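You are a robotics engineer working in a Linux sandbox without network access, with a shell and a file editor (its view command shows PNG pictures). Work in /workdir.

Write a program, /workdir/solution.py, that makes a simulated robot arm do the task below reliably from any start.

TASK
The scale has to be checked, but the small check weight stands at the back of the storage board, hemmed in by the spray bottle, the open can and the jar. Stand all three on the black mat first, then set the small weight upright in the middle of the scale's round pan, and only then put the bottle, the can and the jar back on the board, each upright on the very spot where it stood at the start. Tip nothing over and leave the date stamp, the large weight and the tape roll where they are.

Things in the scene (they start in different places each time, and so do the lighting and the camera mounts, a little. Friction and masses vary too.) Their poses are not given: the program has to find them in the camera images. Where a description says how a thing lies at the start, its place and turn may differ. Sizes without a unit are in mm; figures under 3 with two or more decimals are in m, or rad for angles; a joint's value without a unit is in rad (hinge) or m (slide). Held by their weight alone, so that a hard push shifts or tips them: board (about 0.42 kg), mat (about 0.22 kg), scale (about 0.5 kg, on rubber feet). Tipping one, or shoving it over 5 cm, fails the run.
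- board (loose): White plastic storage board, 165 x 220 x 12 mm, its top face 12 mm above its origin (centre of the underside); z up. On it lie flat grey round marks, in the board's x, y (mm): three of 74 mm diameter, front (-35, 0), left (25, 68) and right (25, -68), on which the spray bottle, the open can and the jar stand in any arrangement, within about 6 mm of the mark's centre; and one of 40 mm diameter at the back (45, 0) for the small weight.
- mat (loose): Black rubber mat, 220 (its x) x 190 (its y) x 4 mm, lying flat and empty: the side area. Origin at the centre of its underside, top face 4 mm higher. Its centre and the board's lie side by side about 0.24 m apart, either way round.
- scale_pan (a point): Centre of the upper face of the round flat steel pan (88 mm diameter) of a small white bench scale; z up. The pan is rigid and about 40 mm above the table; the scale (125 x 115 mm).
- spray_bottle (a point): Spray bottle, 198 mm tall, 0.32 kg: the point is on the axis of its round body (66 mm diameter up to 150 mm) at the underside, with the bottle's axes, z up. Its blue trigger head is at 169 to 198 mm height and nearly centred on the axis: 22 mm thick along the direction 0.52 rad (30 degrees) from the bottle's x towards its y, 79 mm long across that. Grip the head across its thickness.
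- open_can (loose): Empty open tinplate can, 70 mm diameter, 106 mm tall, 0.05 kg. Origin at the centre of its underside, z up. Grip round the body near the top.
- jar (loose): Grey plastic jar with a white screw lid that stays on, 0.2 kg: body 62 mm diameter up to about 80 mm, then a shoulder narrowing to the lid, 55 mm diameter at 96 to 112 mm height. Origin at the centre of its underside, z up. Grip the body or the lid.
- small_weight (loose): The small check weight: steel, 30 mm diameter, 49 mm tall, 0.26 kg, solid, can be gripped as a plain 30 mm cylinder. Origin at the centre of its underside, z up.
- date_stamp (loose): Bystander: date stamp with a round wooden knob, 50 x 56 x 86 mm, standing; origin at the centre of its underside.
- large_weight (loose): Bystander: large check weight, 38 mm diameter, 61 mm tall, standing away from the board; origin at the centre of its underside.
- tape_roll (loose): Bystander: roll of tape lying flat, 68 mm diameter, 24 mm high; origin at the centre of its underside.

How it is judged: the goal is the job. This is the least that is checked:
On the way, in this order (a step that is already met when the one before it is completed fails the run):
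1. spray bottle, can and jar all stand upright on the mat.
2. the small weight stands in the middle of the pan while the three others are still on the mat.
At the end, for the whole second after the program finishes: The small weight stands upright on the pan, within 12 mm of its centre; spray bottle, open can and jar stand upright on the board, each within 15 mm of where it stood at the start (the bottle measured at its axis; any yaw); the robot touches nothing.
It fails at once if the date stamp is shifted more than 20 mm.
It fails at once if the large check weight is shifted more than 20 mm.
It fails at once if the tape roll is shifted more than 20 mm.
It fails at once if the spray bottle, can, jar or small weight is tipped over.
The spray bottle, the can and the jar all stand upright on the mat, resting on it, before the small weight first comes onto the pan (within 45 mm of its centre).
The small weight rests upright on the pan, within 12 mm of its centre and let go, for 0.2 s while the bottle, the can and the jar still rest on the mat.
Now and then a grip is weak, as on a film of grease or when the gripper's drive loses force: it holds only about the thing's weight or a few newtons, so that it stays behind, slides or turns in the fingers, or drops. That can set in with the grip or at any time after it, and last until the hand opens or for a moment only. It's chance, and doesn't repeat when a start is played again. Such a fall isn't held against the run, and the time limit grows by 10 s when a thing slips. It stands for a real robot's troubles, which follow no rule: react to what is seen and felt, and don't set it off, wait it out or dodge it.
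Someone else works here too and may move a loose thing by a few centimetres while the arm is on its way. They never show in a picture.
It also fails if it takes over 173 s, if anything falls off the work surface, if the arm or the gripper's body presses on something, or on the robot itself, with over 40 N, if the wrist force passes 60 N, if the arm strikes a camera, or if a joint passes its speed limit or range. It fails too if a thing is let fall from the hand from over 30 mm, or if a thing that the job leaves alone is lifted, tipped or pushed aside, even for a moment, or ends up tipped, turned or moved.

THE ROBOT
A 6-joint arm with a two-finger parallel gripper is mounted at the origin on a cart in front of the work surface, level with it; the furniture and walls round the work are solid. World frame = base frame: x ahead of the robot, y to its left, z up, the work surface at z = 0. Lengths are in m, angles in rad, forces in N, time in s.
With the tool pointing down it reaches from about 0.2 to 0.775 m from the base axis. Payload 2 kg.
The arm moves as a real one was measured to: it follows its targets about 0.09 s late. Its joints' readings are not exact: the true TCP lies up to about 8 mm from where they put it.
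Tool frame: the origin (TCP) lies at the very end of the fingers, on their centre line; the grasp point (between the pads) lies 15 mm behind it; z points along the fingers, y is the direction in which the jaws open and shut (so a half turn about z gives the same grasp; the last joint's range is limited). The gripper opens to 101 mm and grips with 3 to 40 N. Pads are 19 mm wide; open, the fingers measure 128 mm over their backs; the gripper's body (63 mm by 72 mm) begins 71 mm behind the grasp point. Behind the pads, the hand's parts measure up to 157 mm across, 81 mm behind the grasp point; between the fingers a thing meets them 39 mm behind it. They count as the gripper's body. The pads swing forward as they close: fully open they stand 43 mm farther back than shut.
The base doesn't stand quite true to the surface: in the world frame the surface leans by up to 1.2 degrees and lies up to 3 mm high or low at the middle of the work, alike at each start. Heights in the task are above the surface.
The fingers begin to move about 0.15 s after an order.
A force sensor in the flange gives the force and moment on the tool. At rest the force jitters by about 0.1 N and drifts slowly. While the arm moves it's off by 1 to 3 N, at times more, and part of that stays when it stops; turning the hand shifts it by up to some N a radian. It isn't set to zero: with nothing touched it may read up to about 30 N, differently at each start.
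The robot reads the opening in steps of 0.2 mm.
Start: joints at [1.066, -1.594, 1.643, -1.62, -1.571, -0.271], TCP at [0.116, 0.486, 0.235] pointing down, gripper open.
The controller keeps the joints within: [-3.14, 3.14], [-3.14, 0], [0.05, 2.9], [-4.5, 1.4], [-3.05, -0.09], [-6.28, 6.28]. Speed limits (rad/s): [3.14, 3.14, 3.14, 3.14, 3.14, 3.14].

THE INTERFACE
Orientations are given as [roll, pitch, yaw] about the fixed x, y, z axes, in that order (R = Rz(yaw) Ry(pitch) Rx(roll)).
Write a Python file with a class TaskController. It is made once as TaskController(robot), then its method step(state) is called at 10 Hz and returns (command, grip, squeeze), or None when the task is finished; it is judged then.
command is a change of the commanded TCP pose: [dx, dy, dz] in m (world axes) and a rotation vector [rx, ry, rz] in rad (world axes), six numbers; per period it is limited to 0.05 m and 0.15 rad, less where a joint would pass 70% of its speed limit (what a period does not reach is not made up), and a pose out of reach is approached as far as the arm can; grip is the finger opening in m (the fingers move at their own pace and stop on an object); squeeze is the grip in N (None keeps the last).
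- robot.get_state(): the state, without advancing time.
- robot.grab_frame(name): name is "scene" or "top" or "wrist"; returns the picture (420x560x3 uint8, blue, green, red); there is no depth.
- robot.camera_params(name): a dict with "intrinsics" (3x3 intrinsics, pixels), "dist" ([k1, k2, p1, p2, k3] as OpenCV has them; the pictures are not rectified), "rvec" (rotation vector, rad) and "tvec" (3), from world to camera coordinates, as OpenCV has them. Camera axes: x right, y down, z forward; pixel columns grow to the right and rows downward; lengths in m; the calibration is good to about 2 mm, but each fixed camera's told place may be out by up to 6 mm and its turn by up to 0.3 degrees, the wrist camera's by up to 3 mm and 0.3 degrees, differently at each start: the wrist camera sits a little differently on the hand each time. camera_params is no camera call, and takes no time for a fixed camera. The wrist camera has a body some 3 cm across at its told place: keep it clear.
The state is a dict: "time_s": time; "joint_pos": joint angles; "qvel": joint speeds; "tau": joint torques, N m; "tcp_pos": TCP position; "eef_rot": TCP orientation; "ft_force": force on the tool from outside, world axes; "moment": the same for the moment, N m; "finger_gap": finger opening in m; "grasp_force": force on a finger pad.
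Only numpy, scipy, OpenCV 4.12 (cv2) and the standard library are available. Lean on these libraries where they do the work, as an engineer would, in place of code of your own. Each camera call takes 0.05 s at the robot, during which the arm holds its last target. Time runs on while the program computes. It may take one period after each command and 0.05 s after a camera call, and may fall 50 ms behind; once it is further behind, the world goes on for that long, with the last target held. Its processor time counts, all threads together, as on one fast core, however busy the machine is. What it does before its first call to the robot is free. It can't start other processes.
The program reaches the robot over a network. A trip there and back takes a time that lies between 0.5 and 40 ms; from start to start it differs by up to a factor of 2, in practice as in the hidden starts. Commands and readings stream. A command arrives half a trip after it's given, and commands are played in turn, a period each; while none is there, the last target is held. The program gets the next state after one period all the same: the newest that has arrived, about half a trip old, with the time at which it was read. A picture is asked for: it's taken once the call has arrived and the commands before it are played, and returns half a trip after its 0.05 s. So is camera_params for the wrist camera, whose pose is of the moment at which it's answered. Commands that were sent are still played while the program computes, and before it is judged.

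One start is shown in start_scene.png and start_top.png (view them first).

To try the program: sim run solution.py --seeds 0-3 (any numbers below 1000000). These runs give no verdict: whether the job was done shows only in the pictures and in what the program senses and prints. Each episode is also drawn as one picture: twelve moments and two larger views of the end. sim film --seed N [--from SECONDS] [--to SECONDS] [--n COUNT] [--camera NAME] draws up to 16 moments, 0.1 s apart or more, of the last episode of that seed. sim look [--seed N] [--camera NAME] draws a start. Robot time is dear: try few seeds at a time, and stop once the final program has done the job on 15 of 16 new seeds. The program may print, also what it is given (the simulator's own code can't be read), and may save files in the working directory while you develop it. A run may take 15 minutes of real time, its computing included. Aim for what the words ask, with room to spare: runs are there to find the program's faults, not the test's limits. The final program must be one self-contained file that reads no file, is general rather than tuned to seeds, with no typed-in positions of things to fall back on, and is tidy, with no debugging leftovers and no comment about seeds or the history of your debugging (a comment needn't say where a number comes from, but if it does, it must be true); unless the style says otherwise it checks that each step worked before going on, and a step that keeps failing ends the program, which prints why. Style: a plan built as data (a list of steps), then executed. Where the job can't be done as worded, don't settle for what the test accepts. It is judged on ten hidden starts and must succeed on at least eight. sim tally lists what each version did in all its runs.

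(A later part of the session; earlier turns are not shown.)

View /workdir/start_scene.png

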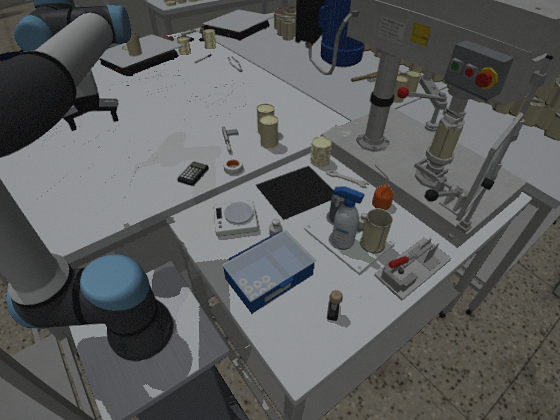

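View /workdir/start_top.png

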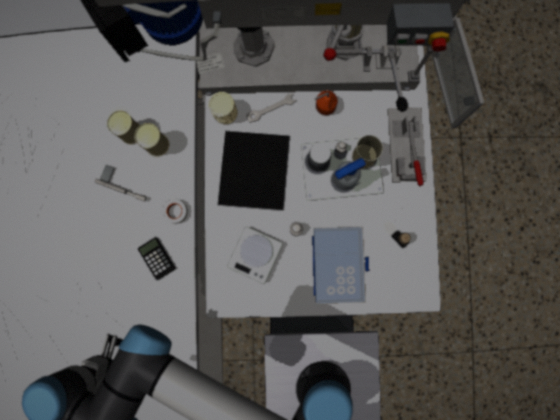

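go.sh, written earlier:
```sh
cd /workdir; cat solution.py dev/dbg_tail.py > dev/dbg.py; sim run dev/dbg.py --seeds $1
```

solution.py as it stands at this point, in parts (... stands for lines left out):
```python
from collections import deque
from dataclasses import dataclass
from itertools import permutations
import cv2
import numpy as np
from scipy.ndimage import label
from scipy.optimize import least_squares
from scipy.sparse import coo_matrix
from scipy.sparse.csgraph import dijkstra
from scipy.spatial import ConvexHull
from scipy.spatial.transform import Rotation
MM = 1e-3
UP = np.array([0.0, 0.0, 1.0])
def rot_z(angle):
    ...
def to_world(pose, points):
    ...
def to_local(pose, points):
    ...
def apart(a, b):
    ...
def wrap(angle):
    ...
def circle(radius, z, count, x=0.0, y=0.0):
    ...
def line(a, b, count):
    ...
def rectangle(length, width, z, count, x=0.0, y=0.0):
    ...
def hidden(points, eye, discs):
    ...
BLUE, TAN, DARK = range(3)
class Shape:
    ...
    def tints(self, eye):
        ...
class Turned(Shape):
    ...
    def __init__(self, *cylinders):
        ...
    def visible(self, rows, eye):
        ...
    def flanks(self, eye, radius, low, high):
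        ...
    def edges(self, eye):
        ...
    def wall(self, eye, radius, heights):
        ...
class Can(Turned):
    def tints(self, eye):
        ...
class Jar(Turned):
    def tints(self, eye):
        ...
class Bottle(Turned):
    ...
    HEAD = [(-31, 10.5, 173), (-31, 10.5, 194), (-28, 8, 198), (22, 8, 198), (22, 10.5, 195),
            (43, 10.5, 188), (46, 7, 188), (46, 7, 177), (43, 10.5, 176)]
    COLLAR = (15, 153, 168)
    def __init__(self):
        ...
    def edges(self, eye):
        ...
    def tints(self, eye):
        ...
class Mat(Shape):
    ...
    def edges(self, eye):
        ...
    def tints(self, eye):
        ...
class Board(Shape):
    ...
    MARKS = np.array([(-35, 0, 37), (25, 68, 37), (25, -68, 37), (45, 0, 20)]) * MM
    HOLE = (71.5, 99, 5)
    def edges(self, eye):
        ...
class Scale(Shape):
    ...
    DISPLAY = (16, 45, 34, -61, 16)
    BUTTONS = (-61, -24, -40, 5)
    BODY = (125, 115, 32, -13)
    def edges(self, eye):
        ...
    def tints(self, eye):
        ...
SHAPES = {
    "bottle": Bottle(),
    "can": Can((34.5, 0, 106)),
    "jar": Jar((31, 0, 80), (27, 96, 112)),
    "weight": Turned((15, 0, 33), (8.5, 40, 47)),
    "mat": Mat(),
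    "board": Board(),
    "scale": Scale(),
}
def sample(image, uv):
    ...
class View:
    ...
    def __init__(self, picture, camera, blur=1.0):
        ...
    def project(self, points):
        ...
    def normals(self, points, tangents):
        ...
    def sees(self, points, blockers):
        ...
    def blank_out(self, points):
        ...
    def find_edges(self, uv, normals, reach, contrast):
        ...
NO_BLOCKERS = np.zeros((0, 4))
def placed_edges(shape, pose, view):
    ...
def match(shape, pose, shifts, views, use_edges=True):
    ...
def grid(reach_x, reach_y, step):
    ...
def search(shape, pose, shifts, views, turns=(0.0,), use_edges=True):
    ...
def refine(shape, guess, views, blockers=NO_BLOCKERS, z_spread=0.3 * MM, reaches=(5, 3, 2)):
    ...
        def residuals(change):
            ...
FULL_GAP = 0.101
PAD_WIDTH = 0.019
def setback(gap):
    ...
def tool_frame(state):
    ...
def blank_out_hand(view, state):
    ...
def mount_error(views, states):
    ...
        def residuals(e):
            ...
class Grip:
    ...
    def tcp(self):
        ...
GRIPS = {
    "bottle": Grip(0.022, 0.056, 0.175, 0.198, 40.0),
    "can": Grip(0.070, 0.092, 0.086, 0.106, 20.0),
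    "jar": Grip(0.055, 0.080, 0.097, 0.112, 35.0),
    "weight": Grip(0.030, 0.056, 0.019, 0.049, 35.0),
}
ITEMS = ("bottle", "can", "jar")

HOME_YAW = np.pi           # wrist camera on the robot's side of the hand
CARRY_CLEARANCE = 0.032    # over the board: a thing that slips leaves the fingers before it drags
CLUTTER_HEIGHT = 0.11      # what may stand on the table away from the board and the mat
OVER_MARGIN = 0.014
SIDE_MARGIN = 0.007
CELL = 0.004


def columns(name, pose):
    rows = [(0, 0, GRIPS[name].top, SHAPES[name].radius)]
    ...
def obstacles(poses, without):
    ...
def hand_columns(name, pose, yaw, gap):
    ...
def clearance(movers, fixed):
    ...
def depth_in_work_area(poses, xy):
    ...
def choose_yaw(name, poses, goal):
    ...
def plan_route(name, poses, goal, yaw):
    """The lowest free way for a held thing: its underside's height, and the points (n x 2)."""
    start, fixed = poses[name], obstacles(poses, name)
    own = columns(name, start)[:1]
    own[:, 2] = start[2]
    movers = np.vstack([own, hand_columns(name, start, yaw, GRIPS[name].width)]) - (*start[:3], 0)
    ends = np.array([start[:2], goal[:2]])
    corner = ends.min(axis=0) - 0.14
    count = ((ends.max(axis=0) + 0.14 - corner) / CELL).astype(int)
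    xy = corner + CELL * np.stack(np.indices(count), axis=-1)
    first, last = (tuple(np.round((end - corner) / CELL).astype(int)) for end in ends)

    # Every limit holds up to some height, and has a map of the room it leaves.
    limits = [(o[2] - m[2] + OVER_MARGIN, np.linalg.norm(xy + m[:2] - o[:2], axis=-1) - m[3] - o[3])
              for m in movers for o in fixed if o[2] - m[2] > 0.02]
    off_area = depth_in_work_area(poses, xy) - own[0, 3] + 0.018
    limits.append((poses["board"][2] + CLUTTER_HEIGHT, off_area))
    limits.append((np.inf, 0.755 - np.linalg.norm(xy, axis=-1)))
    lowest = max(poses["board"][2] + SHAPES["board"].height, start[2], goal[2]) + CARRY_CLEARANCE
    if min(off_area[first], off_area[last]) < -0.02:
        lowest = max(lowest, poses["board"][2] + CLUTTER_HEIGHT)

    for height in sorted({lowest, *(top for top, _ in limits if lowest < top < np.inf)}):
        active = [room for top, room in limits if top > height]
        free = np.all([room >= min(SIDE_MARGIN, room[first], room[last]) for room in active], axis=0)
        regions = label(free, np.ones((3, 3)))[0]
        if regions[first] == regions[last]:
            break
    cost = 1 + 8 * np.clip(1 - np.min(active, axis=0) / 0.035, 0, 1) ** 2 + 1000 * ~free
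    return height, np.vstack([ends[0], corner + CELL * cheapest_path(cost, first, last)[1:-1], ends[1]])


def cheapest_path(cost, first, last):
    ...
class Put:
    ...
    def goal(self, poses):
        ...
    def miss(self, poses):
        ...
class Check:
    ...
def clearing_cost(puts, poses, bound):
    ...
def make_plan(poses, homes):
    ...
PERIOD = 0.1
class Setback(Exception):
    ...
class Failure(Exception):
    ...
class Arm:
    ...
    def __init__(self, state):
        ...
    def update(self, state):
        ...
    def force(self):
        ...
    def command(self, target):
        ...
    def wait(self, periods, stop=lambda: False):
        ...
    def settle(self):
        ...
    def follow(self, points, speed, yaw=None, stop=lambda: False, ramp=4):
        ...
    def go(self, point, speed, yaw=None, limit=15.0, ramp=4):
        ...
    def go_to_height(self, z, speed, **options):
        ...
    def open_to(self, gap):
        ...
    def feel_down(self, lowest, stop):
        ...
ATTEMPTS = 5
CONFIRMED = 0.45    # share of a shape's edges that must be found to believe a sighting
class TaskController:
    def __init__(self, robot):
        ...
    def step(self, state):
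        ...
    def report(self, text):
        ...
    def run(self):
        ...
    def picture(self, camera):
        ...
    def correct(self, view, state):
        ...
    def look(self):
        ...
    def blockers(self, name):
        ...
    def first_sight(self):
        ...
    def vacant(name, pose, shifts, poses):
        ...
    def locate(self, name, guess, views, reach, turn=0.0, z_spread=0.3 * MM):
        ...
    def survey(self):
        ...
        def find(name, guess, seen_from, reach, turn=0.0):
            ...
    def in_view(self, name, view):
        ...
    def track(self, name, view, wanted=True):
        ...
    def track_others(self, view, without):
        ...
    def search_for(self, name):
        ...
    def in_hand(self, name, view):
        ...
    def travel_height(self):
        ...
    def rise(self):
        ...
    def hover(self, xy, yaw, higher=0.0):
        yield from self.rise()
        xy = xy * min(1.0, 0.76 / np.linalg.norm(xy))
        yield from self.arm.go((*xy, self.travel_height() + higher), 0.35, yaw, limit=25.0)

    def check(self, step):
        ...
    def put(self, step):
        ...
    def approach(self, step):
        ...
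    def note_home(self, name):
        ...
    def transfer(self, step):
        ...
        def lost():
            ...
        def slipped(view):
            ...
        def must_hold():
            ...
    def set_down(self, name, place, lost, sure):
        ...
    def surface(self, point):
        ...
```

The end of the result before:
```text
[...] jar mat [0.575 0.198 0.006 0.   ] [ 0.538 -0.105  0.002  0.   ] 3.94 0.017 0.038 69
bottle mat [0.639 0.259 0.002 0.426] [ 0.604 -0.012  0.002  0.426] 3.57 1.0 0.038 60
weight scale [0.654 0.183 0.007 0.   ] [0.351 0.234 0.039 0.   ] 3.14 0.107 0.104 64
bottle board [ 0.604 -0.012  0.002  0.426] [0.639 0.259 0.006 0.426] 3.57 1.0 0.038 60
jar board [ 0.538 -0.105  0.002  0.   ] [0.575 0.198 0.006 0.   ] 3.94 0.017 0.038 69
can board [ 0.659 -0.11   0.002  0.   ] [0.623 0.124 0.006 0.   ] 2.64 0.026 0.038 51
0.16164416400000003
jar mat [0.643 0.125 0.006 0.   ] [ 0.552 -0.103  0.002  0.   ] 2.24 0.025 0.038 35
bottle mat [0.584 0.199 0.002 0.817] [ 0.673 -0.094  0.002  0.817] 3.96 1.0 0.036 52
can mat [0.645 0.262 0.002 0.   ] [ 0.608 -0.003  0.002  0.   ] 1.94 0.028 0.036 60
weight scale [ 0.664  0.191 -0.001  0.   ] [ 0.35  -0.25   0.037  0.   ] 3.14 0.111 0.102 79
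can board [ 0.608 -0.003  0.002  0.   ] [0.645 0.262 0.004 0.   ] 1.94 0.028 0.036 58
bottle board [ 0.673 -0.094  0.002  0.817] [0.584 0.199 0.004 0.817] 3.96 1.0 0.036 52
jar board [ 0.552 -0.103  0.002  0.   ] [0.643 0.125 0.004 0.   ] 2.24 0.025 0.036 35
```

```bash
cd /workdir; python3 - <<'E'
s=open('solution.py').read()
s=s.replace('''    limits.append((np.inf, 0.755 - np.linalg.norm(xy, axis=-1)))
''','''    front = min(poses[n][0] - SHAPES[n].size[0] / 2 for n in ("board", "mat"))
    limits.append((FIXTURE_HEIGHT, np.maximum(off_area + 0.02, front + 0.02 - xy[..., 0])))
    limits.append((np.inf, REACH - np.linalg.norm(xy, axis=-1)))
''').replace('''CLUTTER_HEIGHT = 0.11      # what may stand on the table away from the board and the mat
''','''CLUTTER_HEIGHT = 0.105     # clears what stands on the table in front of the board and the mat
FIXTURE_HEIGHT = 0.23      # clears what stands beside and behind them
REACH = 0.765
''').replace('min(1.0, 0.76 /','min(1.0, REACH /')
open('solution.py','w').write(s)
E
bash dev/go.sh 0
```

```text
seed 0: ran (125.8 s, 3.23 s of it while the program computed)
  peaks (forces smoothed over 0.04 s; joint_speed as a share of its limit): {'wrist_N': 18.95, 'joint_speed': 0.69}
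  printed:
       7.2 s  mat at [ 0.623 -0.048 -0.003  0.054], edges confirmed 1.00
       7.2 s  scale at [ 0.417 -0.227 -0.003  0.484], edges confirmed 0.86
       7.2 s  bottle at [0.636 0.124 0.006 3.128], edges confirmed 0.69
       7.2 s  can at [0.58  0.199 0.005 0.   ], edges confirmed 0.85
       7.2 s  jar at [0.649 0.257 0.005 0.   ], edges confirmed 0.74
       7.2 s  board at [ 0.615  0.191 -0.008 -0.119], edges confirmed 0.76
       7.2 s  weight at [0.661 0.189 0.008 0.   ], edges confirmed 0.69
      19.0 s  bottle on the mat, 1.0 mm off its spot
      31.2 s  can on the mat, 2.2 mm off its spot
      43.8 s  jar on the mat, 0.4 mm off its spot
      45.4 s  checked: bottle on the mat, can on the mat, jar on the mat
      56.5 s  weight: it slid in the fingers
      74.1 s  weight: it is not seen standing where it was put
      81.2 s  weight on the scale, 5.3 mm off its spot
      94.6 s  jar on the board, 0.4 mm off its spot
     108.0 s  can on the board, 0.8 mm off its spot
     119.9 s  bottle on the board, 0.7 mm off its spot
     124.3 s  checked: weight on the scale, jar on the board, can on the board, bottle on the board
     124.3 s  job done
    /workdir/dev/rec_15516_2507.pkl mount [ 1.5 -1.   2.6]
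seed 0 drawn, picture: /workdir/pics/film_5_0.png
1 run
```

View /workdir/pics/film_5_0.png

```bash
cd /workdir; cat > dev/rv.py <<'E'
import sys,pickle,glob; sys.path.insert(0,'.')
from solution import *
np.set_printoptions(precision=1,suppress=True,linewidth=170)
def load(tag): return pickle.load(open(glob.glob(f'dev/rec_{tag}*')[0],'rb'))
def view(d,i):
    f=d['frames'][i];v=View(f['im'],f['cam'],1.5 if f['name']=='wrist' else 1)
    if f['name']=='wrist': v.eye=v.eye+tool_frame(f['st'])[1]@d['mount'];blank_out_hand(v,f['st'])
    return v
def draw(d,i):
    v=view(d,i);im=(255*(v.image*(0.6+0.4*v.clear[...,None])/255)**.7).astype('uint8')
    for e in d['ev']:
        if e[0]==i and e[2]!='hand':
            for u in v.project(placed_edges(SHAPES[e[1]],e[3],v)[0]): cv2.circle(im,tuple(int(a) for a in np.clip(u*16,-1e5,1e5)),14,(0,0,255) if e[2]<.01 else (0,200,0),-1,cv2.LINE_AA,4)
    cv2.putText(im,f"{i} t={d['frames'][i]['st']['time_s']:.1f}",(5,410),0,.7,(0,255,255),2);return im
if __name__=='__main__':
    d=load(sys.argv[1]);cmd=sys.argv[2];a,b=map(float,sys.argv[3:5])
    idx=[i for i,f in enumerate(d['frames']) if a<=f['st']['time_s']<=b]
    if 'e' in cmd:
        for e in d['ev']:
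            if e[0] in idx: print(e[0],f"{d['frames'][e[0]]['st']['time_s']:.1f}",e[1],e[2],(e[3]*1e3 if e[2]=='hand' else (e[3]-e[5])*[1e3,1e3,1e3,57.3]),f'{e[4]:.2f}')
    if 'l' in cmd:
        for st,t,g in d['log']:
            if a<=st['time_s']<=b: print(f"{st['time_s']:.1f}",st['tcp_pos']*1e3,f"{t[2]*1e3:.1f}",st['ft_force'],f"{st['finger_gap']*1e3:.1f} {st['grasp_force']:.1f}")
    if 'i' in cmd:
        ims=[draw(d,i) for i in idx][:12]
        while len(ims)%3: ims.append(ims[0]*0)
        cv2.imwrite('dev/m.png',np.vstack([np.hstack(ims[i:i+3]) for i in range(0,len(ims),3)]))
E
python3 dev/rv.py 15516 e 8 130; python3 dev/rv.py 15516 l 49 56.5;python3 dev/rv.py 15516 i 48 82
```

View /workdir/dev/m.png

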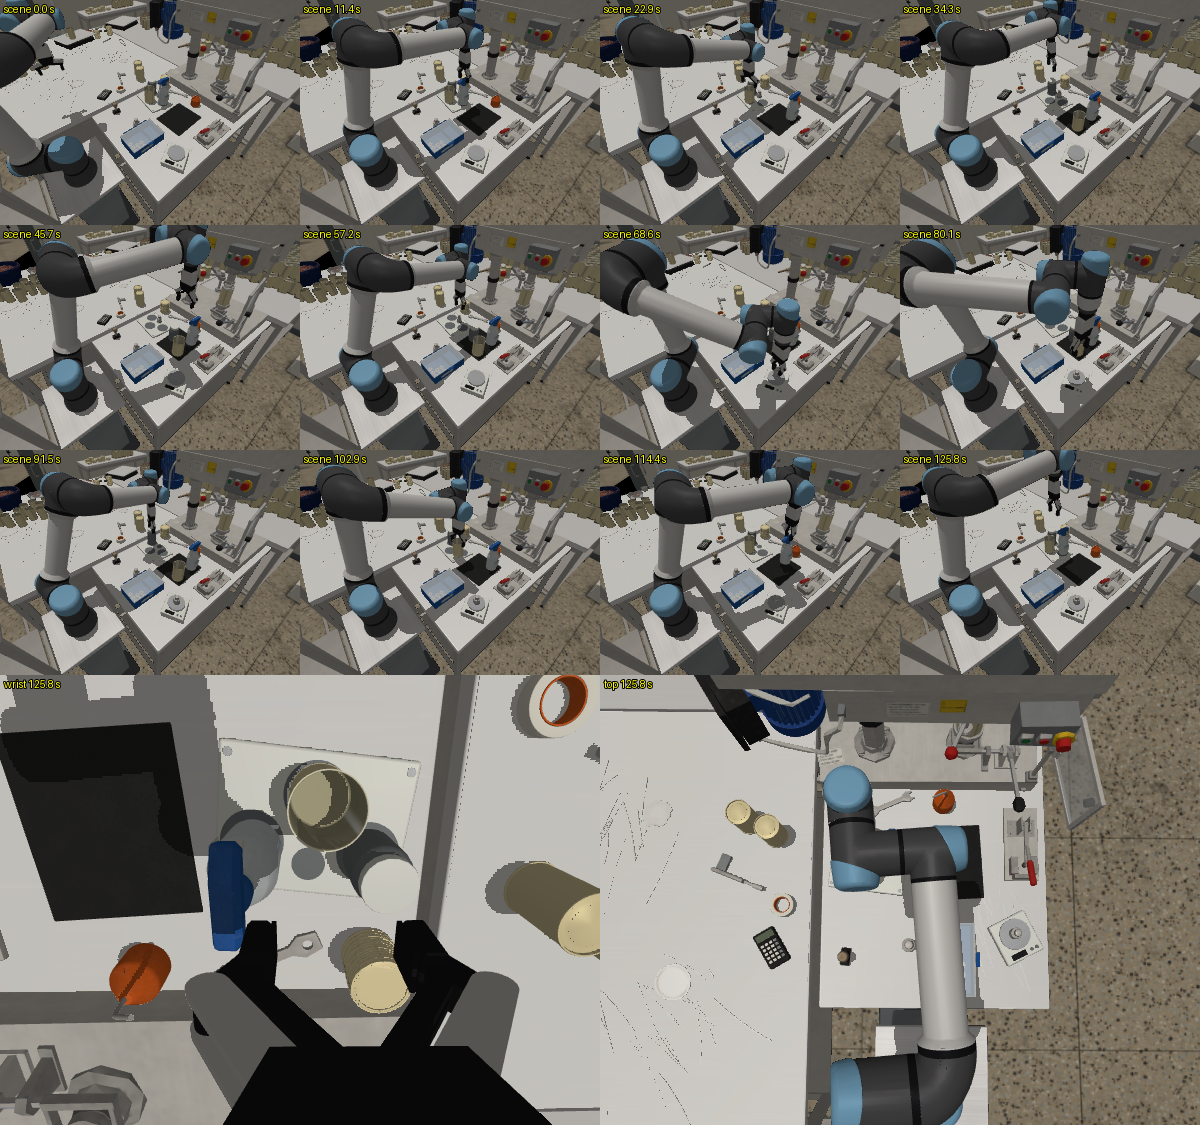

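```text
6 9.4 bottle 0.008 [ 1.1 -0.1  0.  -0.3] 0.90
6 9.4 mat 0.008 [-2.6 -0.8  0.   0. ] 0.90
6 9.4 board 0.008 [ 0.  -0.1  0.   0.3] 0.78
6 9.4 can 0.008 [1.4 0.3 0.  0. ] 0.79
6 9.4 jar 0.008 [ 0.8  0.4 -0.   0. ] 0.70
6 9.4 jar 0.07 [ 0.8  0.4 -0.   0. ] 0.70
6 9.4 weight 0.008 [1.5 0.7 0.  0. ] 0.71
7 10.2 bottle 0.008 [ 0.2 -0.3  0.  -0.2] 0.89
8 12.0 bottle hand [-0.2  0.8] 0.78
9 13.1 bottle hand [-0.2  0.8] 0.81
10 15.3 bottle hand [-0.2  0.9] 0.85
10 15.3 mat 0.008 [ 0.1  0.3 -0.  -0. ] 1.00
11 19.0 bottle 0.008 [-0.6 -0.8  0.  -0.1] 0.73
11 19.0 mat 0.008 [ 0.   0.3 -0.  -0. ] 1.00
12 20.9 can 0.008 [1.2 0.9 0.  0. ] 0.77
12 20.9 mat 0.008 [-3.1 -1.1 -0.   0.1] 1.00
12 20.9 board 0.008 [-0.8 -0.8  0.   0.3] 0.77
12 20.9 jar 0.008 [-0.1 -0.3 -0.   0. ] 0.85
12 20.9 weight 0.008 [ 1.2 -0.2  0.   0. ] 0.66
12 20.9 weight 0.07 [ 1.2 -0.2  0.   0. ] 0.66
13 22.1 can 0.008 [ 0.  -0.5  0.  -0. ] 0.75
14 24.0 can hand [0.4 0.8] 0.70
15 25.1 can hand [0.4 0.9] 0.76
16 27.8 can hand [0.9 0.4] 0.63
16 27.8 mat 0.008 [ 0.9 -0.   0.   0. ] 1.00
17 31.2 can 0.008 [-1.2  1.8  0.   0. ] 0.71
17 31.2 mat 0.008 [ 0.9 -0.1  0.   0. ] 0.98
18 33.6 jar 0.008 [-0.8  0.3 -0.   0. ] 0.68
18 33.6 jar 0.07 [-0.8  0.3 -0.   0. ] 0.68
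18 33.6 board 0.008 [-1.9 -0.6  0.1  0.1] 0.81
18 33.6 weight 0.008 [ 0.2 -0.5  0.   0. ] 0.58
18 33.6 weight 0.07 [ 0.2 -0.5  0.   0. ] 0.58
19 34.9 jar 0.008 [ 0.4 -0.2 -0.   0. ] 0.60
19 34.9 jar 0.07 [ 0.4 -0.2 -0.   0. ] 0.60
20 36.6 jar hand [-1.8  1.2] 0.45
21 37.8 jar hand [-1.6  1.3] 0.52
22 40.5 jar hand [-1.3 -0.2] 0.52
22 40.5 mat 0.008 [-1.1 -0.5  0.  -0.1] 0.94
23 43.8 jar 0.008 [ 0.4  0.  -0.   0. ] 0.77
23 43.8 mat 0.008 [-1.1 -0.5  0.  -0.1] 0.95
24 45.4 mat 0.008 [-0.1 -0.1 -0.  -0. ] 1.00
24 45.4 bottle 0.008 [-0.3  0.7 -0.  -0.4] 0.89
24 45.4 can 0.008 [-0.6  2.2  0.   0. ] 0.82
24 45.4 jar 0.008 [ 0.6  0.5 -0.   0. ] 0.79
25 46.9 weight 0.008 [ 0.4 -1.  -0.   0. ] 0.74
25 46.9 mat 0.008 [-3.3 -0.7 -0.   0.2] 1.00
25 46.9 board 0.008 [-0.6 -0.1 -0.   0.2] 0.81
25 46.9 jar 0.008 [-2.8 -0.1 -0.   0. ] 0.71
26 48.3 weight 0.008 [ 1.5  0.5 -0.   0. ] 0.53
26 48.3 weight 0.07 [ 1.5  0.5 -0.   0. ] 0.53
27 50.1 weight hand [ 0.7 -0.8] 0.33
28 51.3 weight hand [-0.9  0.3] 0.45
29 58.3 weight 0.008 [-1.2  2.3 -0.   0. ] 0.75
29 58.3 mat 0.008 [-3.4 -0.6  0.   0.2] 1.00
29 58.3 board 0.008 [-0.6  0.  -0.   0.2] 0.80
29 58.3 jar 0.008 [-2.8 -0.2 -0.   0. ] 0.67
29 58.3 jar 0.07 [-2.8 -0.2 -0.   0. ] 0.67
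30 59.7 weight 0.008 [1.1 0.3 0.  0. ] 0.56
30 59.7 weight 0.07 [1.1 0.3 0.  0. ] 0.56
31 61.6 weight hand [-1.   0.3] 0.40
32 62.8 weight hand [-1.   0.3] 0.46
33 67.5 weight hand [2.1 1.4] 0.36
33 67.5 scale 0.008 [-0.2  0.   0.1  0.1] 0.60
33 67.5 scale 0.051 [-0.2  0.   0.1  0.1] 0.60
34 74.1 weight 0.008 [1.9 1.6 0.  0. ] 0.43
34 74.1 weight 0.07 [1.9 1.6 0.  0. ] 0.43
35 77.1 weight 0.008 [ 1.1  4.3 -0.   0. ] 0.77
36 78.3 weight 0.008 [-1.4 -0.7  0.   0. ] 0.40
36 78.3 weight 0.07 [-1.4 -0.7  0.   0. ] 0.40
37 80.0 weight 0.008 [-0.   0.1 -0.   0. ] 0.76
38 81.2 weight 0.008 [-1.7  0.4  0.   0. ] 0.53
38 81.2 weight 0.07 [-1.7  0.4  0.   0. ] 0.53
39 84.2 jar 0.008 [-0.4  0.3 -0.   0. ] 0.86
39 84.2 mat 0.008 [-1.3 -0.4 -0.  -0.1] 0.98
39 84.2 board 0.008 [ 1.5  1.1 -0.1  0.2] 0.81
39 84.2 can 0.008 [-2.3 -0.3 -0.   0. ] 0.81
40 85.4 jar 0.008 [ 0.4 -0.3 -0.   0. ] 0.75
41 87.1 jar hand [-1.9  1. ] 0.48
42 88.2 jar hand [-1.9  1. ] 0.46
43 90.7 jar hand [-2.   0.8] 0.50
43 90.7 board 0.008 [-1.4 -0.7  0.1  0.2] 0.80
44 94.6 jar 0.008 [-0.2 -0.3 -0.   0. ] 0.61
44 94.6 jar 0.07 [-0.2 -0.3 -0.   0. ] 0.61
44 94.6 board 0.008 [-1.5 -0.6  0.1  0.2] 0.78
45 97.1 can 0.008 [ 0.3 -0.3  0.   0. ] 0.88
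45 97.1 mat 0.008 [ 1.4  0.1 -0.  -0. ] 1.00
46 98.2 can 0.008 [-0.1  0.2  0.   0. ] 0.63
46 98.2 can 0.07 [-0.1  0.2  0.   0. ] 0.63
47 100.0 can hand [-0.9  0.6] 0.63
48 101.1 can hand [-0.9  0.6] 0.67
49 103.8 can hand [-0.9  0.7] 0.67
49 103.8 board 0.008 [ 0.3 -1.   0.   0.1] 0.75
50 108.0 can 0.008 [ 0.8 -0.1 -0.   0. ] 0.82
50 108.0 board 0.008 [-0.  -0.8 -0.  -0. ] 0.72
51 110.2 bottle 0.008 [0.4 1.1 0.  0.1] 0.94
51 110.2 mat 0.008 [ 0.1  0.3 -0.  -0. ] 1.00
52 110.9 bottle 0.008 [-0.  0.  0. -0.] 0.91
53 112.6 bottle hand [-0.2  0.3] 0.89
54 113.7 bottle hand [-0.2  0.4] 0.89
55 116.0 bottle hand [-0.2  0.3] 0.85
55 116.0 board 0.008 [0.  0.1 0.  0.1] 0.78
56 119.9 bottle 0.008 [-0.7 -0.1  0.  -0.1] 0.75
56 119.9 board 0.008 [-0.  -0.1  0.   0.3] 0.80
57 122.1 scale 0.008 [ 0.2 -0.2  0.  -0.1] 0.85
57 122.1 weight 0.008 [ 1.3 -1.8 -0.   0. ] 0.59
57 122.1 weight 0.07 [ 1.3 -1.8 -0.   0. ] 0.59
58 124.3 board 0.008 [-0.9 -0.1  0.   0.2] 0.76
58 124.3 jar 0.008 [ 0.5  0.5 -0.   0. ] 0.75
58 124.3 can 0.008 [-0.9  0.3 -0.   0. ] 0.92
58 124.3 bottle 0.008 [-0.4  1.6 -0.   0.4] 0.88
49.0 [661.9 190.7  55.7] 41.7 [ -2.4   6.1 -26.2] 55.9 0.0
49.1 [661.9 190.7  49.4] 34.9 [ -3.3   6.8 -26.4] 55.9 0.0
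49.2 [661.8 190.7  42.6] 28.1 [ -3.5   7.3 -27.1] 55.9 0.0
49.3 [661.8 190.7  35.7] 23.5 [ -2.5   7.3 -26.5] 55.9 0.0
49.4 [661.8 190.7  29.1] 21.2 [ -3.3   6.2 -27. ] 55.9 0.0
49.5 [661.8 190.6  24.2] 21.2 [ -3.3   6.3 -27.1] 55.9 0.0
49.6 [661.7 190.6  21.5] 21.2 [ -2.9   6.5 -27.6] 55.9 0.0
49.7 [661.8 190.7  21.1] 21.2 [ -2.7   6.7 -27.2] 54.8 0.0
49.8 [661.8 190.7  21.1] 21.2 [ -2.7   6.4 -27.4] 42.5 0.0
49.9 [661.9 190.6  21.2] 21.2 [ -5.2   9.5 -15.4] 30.1 9.4
50.0 [662.1 190.6  21.5] 21.2 [ -2.9   6.2 -23.8] 29.4 32.6
50.1 [662.1 190.6  21.5] 23.4 [ -2.5   6.5 -24. ] 29.4 32.6
50.4 [662.  190.6  21.6] 27.6 [ -2.3   6.3 -27.6] 29.4 32.2
50.5 [661.5 190.6  22.8] 34.0 [ -3.3   6.7 -30.6] 29.4 32.0
50.6 [661.5 190.6  26.7] 40.4 [ -3.3   7.  -30.1] 29.4 32.0
50.7 [661.6 190.6  32.6] 46.8 [ -3.1   6.8 -29.7] 29.4 32.0
50.8 [661.6 190.6  39.1] 51.1 [ -3.5   7.  -29.8] 29.4 32.0
50.9 [661.7 190.6  45.3] 53.2 [ -3.6   6.4 -29.4] 29.4 32.0
51.0 [661.7 190.7  49.9] 53.2 [ -2.7   6.7 -29.5] 29.4 32.0
51.1 [661.7 190.7  52.4] 53.2 [ -3.3   6.2 -30. ] 29.4 32.0
51.2 [661.7 190.7  52.8] 53.2 [ -3.3   6.2 -29.8] 29.4 32.0
51.3 [661.6 190.6  52.8] 53.2 [ -3.3   6.3 -30. ] 29.4 32.0
51.5 [661.6 190.6  52.8] 53.2 [ -3.2   6.5 -29.8] 29.4 32.0
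51.6 [661.6 190.6  52.8] 53.2 [ -3.2   6.3 -30. ] 29.4 32.0
51.7 [661.6 190.6  52.8] 52.4 [ -3.2   6.5 -30. ] 29.4 32.0
51.8 [661.7 190.6  52.7] 51.6 [ -3.1   6.6 -29.9] 29.4 32.0
51.9 [661.7 190.6  52.1] 50.8 [ -3.6   6.6 -30.4] 29.4 32.0
52.0 [661.6 190.6  51.3] 50.0 [ -3.4   6.4 -30. ] 29.4 32.0
52.1 [661.6 190.6  50.5] 49.2 [ -3.4   6.4 -30. ] 29.4 32.0
52.2 [661.6 190.6  49.7] 48.4 [ -3.2   6.8 -30.4] 29.4 32.0
52.3 [661.6 190.6  48.9] 47.6 [ -3.4   6.2 -30.3] 29.4 32.0
52.4 [661.6 190.6  48.1] 46.8 [ -3.4   6.  -30. ] 29.4 32.0
52.5 [661.6 190.6  47.3] 46.0 [ -3.2   5.9 -29.9] 29.4 32.0
52.6 [661.6 190.6  46.5] 45.2 [ -2.9   6.2 -29.8] 29.4 32.0
52.7 [661.6 190.6  45.7] 44.4 [ -3.    6.4 -30.2] 29.4 32.0
52.8 [661.6 190.6  44.9] 43.6 [ -2.6   6.2 -29.8] 29.4 32.0
52.9 [661.6 190.6  44.1] 42.8 [ -2.7   6.  -29.7] 29.4 32.0
53.0 [661.6 190.6  43.3] 42.0 [ -2.9   6.3 -29.6] 29.4 32.0
53.1 [661.6 190.6  42.5] 41.2 [ -3.    6.5 -29.6] 29.4 32.0
53.2 [661.6 190.6  41.7] 40.4 [ -2.6   6.3 -29.3] 29.4 32.0
53.3 [661.6 190.6  40.9] 39.6 [ -2.9   6.5 -29.3] 29.4 32.0
53.4 [661.6 190.6  40.1] 38.8 [ -2.9   6.9 -29.5] 29.4 32.0
53.5 [661.6 190.6  39.3] 38.0 [ -2.9   6.4 -29.3] 29.4 32.0
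53.6 [661.6 190.6  38.5] 37.2 [ -2.9   6.6 -29.6] 29.4 32.0
53.7 [661.6 190.6  37.7] 36.4 [ -3.    6.4 -29.6] 29.4 32.0
53.8 [661.6 190.6  36.9] 35.6 [ -3.3   6.  -29.8] 29.4 32.0
53.9 [661.6 190.6  36.1] 34.8 [ -2.8   6.2 -29.3] 29.4 32.0
54.0 [661.6 190.6  35.3] 34.0 [ -3.2   6.4 -29.5] 29.4 32.0
54.1 [661.6 190.6  34.5] 33.2 [ -2.9   6.1 -29.2] 29.4 32.0
54.2 [661.6 190.6  33.7] 32.4 [ -2.9   6.4 -29.2] 29.4 32.0
54.3 [661.6 190.6  32.9] 31.6 [ -3.1   6.6 -29.4] 29.4 32.0
54.4 [661.6 190.6  32.1] 30.8 [ -2.9   6.9 -29.2] 29.4 32.0
54.5 [661.6 190.6  31.3] 30.0 [ -3.2   6.7 -29.3] 29.4 32.0
54.6 [661.6 190.6  30.5] 29.2 [ -3.1   6.3 -29.2] 29.4 32.0
54.7 [661.6 190.6  29.7] 28.4 [ -3.2   6.8 -29.4] 29.4 32.0
54.8 [661.6 190.6  28.9] 27.6 [ -3.    6.5 -29.2] 29.4 32.0
54.9 [661.6 190.6  28.1] 26.8 [ -3.2   6.9 -29.6] 29.4 32.0
55.0 [661.6 190.6  27.3] 26.0 [ -3.6   6.6 -29.5] 29.4 32.0
55.1 [661.6 190.6  26.5] 25.2 [ -3.2   6.6 -29.6] 29.4 32.0
55.2 [661.6 190.6  25.7] 24.4 [ -3.1   6.7 -29.8] 29.4 32.0
55.3 [661.6 190.6  24.9] 23.6 [ -2.9   6.6 -29.5] 29.4 32.0
55.4 [661.6 190.6  24.1] 22.8 [ -3.1   6.7 -29.4] 29.4 32.0
55.5 [661.6 190.6  23.3] 22.0 [ -3.1   6.7 -29.5] 29.4 32.0
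55.6 [661.6 190.6  22.5] 21.2 [ -2.9   6.3 -29.6] 29.4 32.0
55.7 [661.6 190.6  21.7] 20.4 [ -2.8   6.1 -29.5] 29.4 32.0
55.8 [661.9 190.7  21.4] 21.4 [ -4.7   6.4 -20.8] 29.4 32.9
55.9 [662.2 190.7  21.4] 21.4 [ -5.4   6.5 -18.3] 29.4 33.2
56.0 [662.1 190.7  21.5] 21.4 [ -2.4   6.5 -26.1] 29.4 32.4
56.1 [662.1 190.7  21.5] 21.4 [ -2.2   6.7 -25.8] 29.4 32.4
56.2 [662.1 190.7  21.5] 21.4 [ -2.3   6.5 -25.4] 29.4 32.4
56.3 [662.  190.7  21.5] 21.4 [ -3.5   6.2 -28.3] 30.6 0.9
56.4 [661.8 190.7  21.3] 21.4 [ -2.9   6.4 -27.1] 42.8 0.0
```

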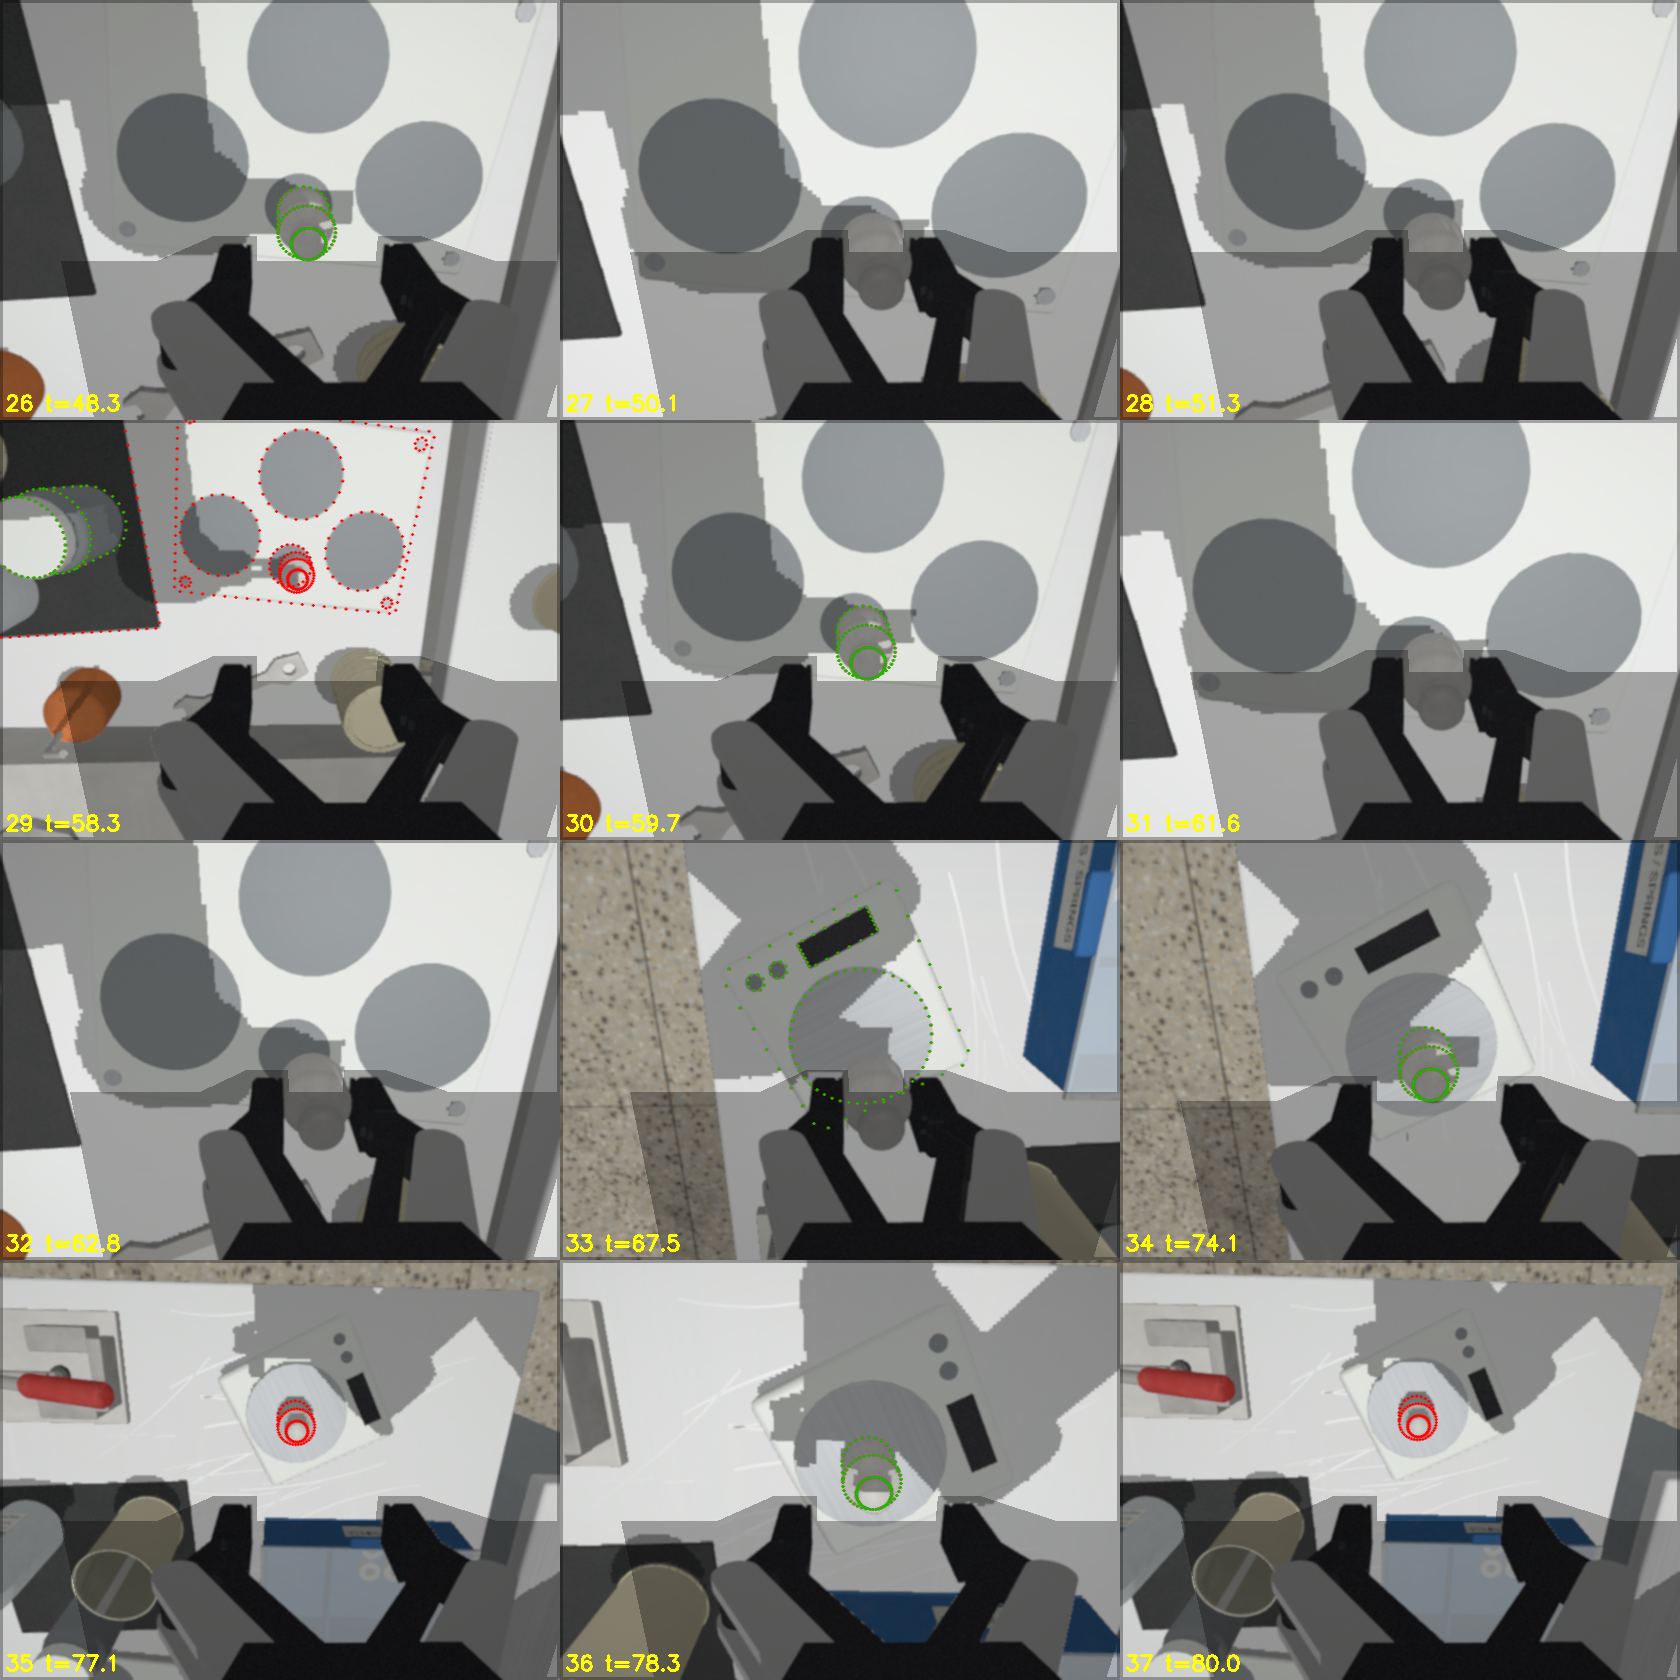

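```bash
cd /workdir; cat > dev/z.py <<'E'
import sys; sys.path.insert(0,'dev')
from rv import *
d=load('15516')
o=[]
for i,n,h in ((26,'weight',50),(36,'weight',50),(35,'weight',35),(19,'jar',100),(40,'jar',100),(46,'can',110),(7,'bottle',120),(56,'bottle',120)):
    v=view(d,i);e=[e for e in d['ev'] if e[0]==i and e[1]==n][0];p=e[3];S=225/h
    c=v.project(p[:3]+UP*SHAPES[n].height*.65)
    im=cv2.getRectSubPix(v.image,(2*h,2*h),tuple(c));lo,hi=np.percentile(im,(12,75)) if n=='weight' else (0,255)
    im=cv2.resize((255*np.clip((im-lo+15)/(hi-lo+30),0,1)**.8).astype('uint8'),(450,450),interpolation=cv2.INTER_CUBIC)
    for u in v.project(placed_edges(SHAPES[n],p,v)[0]): cv2.circle(im,tuple(int(a) for a in ((u-c)*S+224.5)*16),14,(0,0,255),-1,cv2.LINE_AA,4)
    o.append(im)
r=[cv2.resize(draw(d,i),(600,450)) for i in (8,14,20)]
cv2.imwrite('dev/m.png',np.vstack([np.hstack(o[:4]),np.hstack(o[4:]),np.hstack(r)]))
q=np.array([np.abs(l[0]['qvel']) for l in d['log']]);t=np.array([l[0]['time_s'] for l in d['log']])
print([(round(a,1),int(b.argmax()),round(b.max(),2)) for a,b in zip(t,q) if b.max()>1.6])
print(max(np.degrees(np.arccos(-tool_frame(l[0])[1][2,2].clip(-1,1))) for l in d['log']))
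E
python3 dev/z.py
```

View /workdir/dev/m.png

```text
[(np.float64(1.4), 5, np.float64(1.71)), (np.float64(1.5), 5, np.float64(1.83)), (np.float64(1.6), 5, np.float64(1.94)), (np.float64(1.7), 5, np.float64(2.04)), (np.float64(1.8), 5, np.float64(2.13)), (np.float64(1.9), 5, np.float64(2.18)), (np.float64(2.0), 5, np.float64(2.18)), (np.float64(2.1), 5, np.float64(2.18)), (np.float64(2.2), 5, np.float64(2.15)), (np.float64(2.3), 5, np.float64(2.07)), (np.float64(2.4), 5, np.float64(1.94)), (np.float64(2.5), 5, np.float64(1.81)), (np.float64(2.6), 5, np.float64(1.68))]
0.1177823649646166
```

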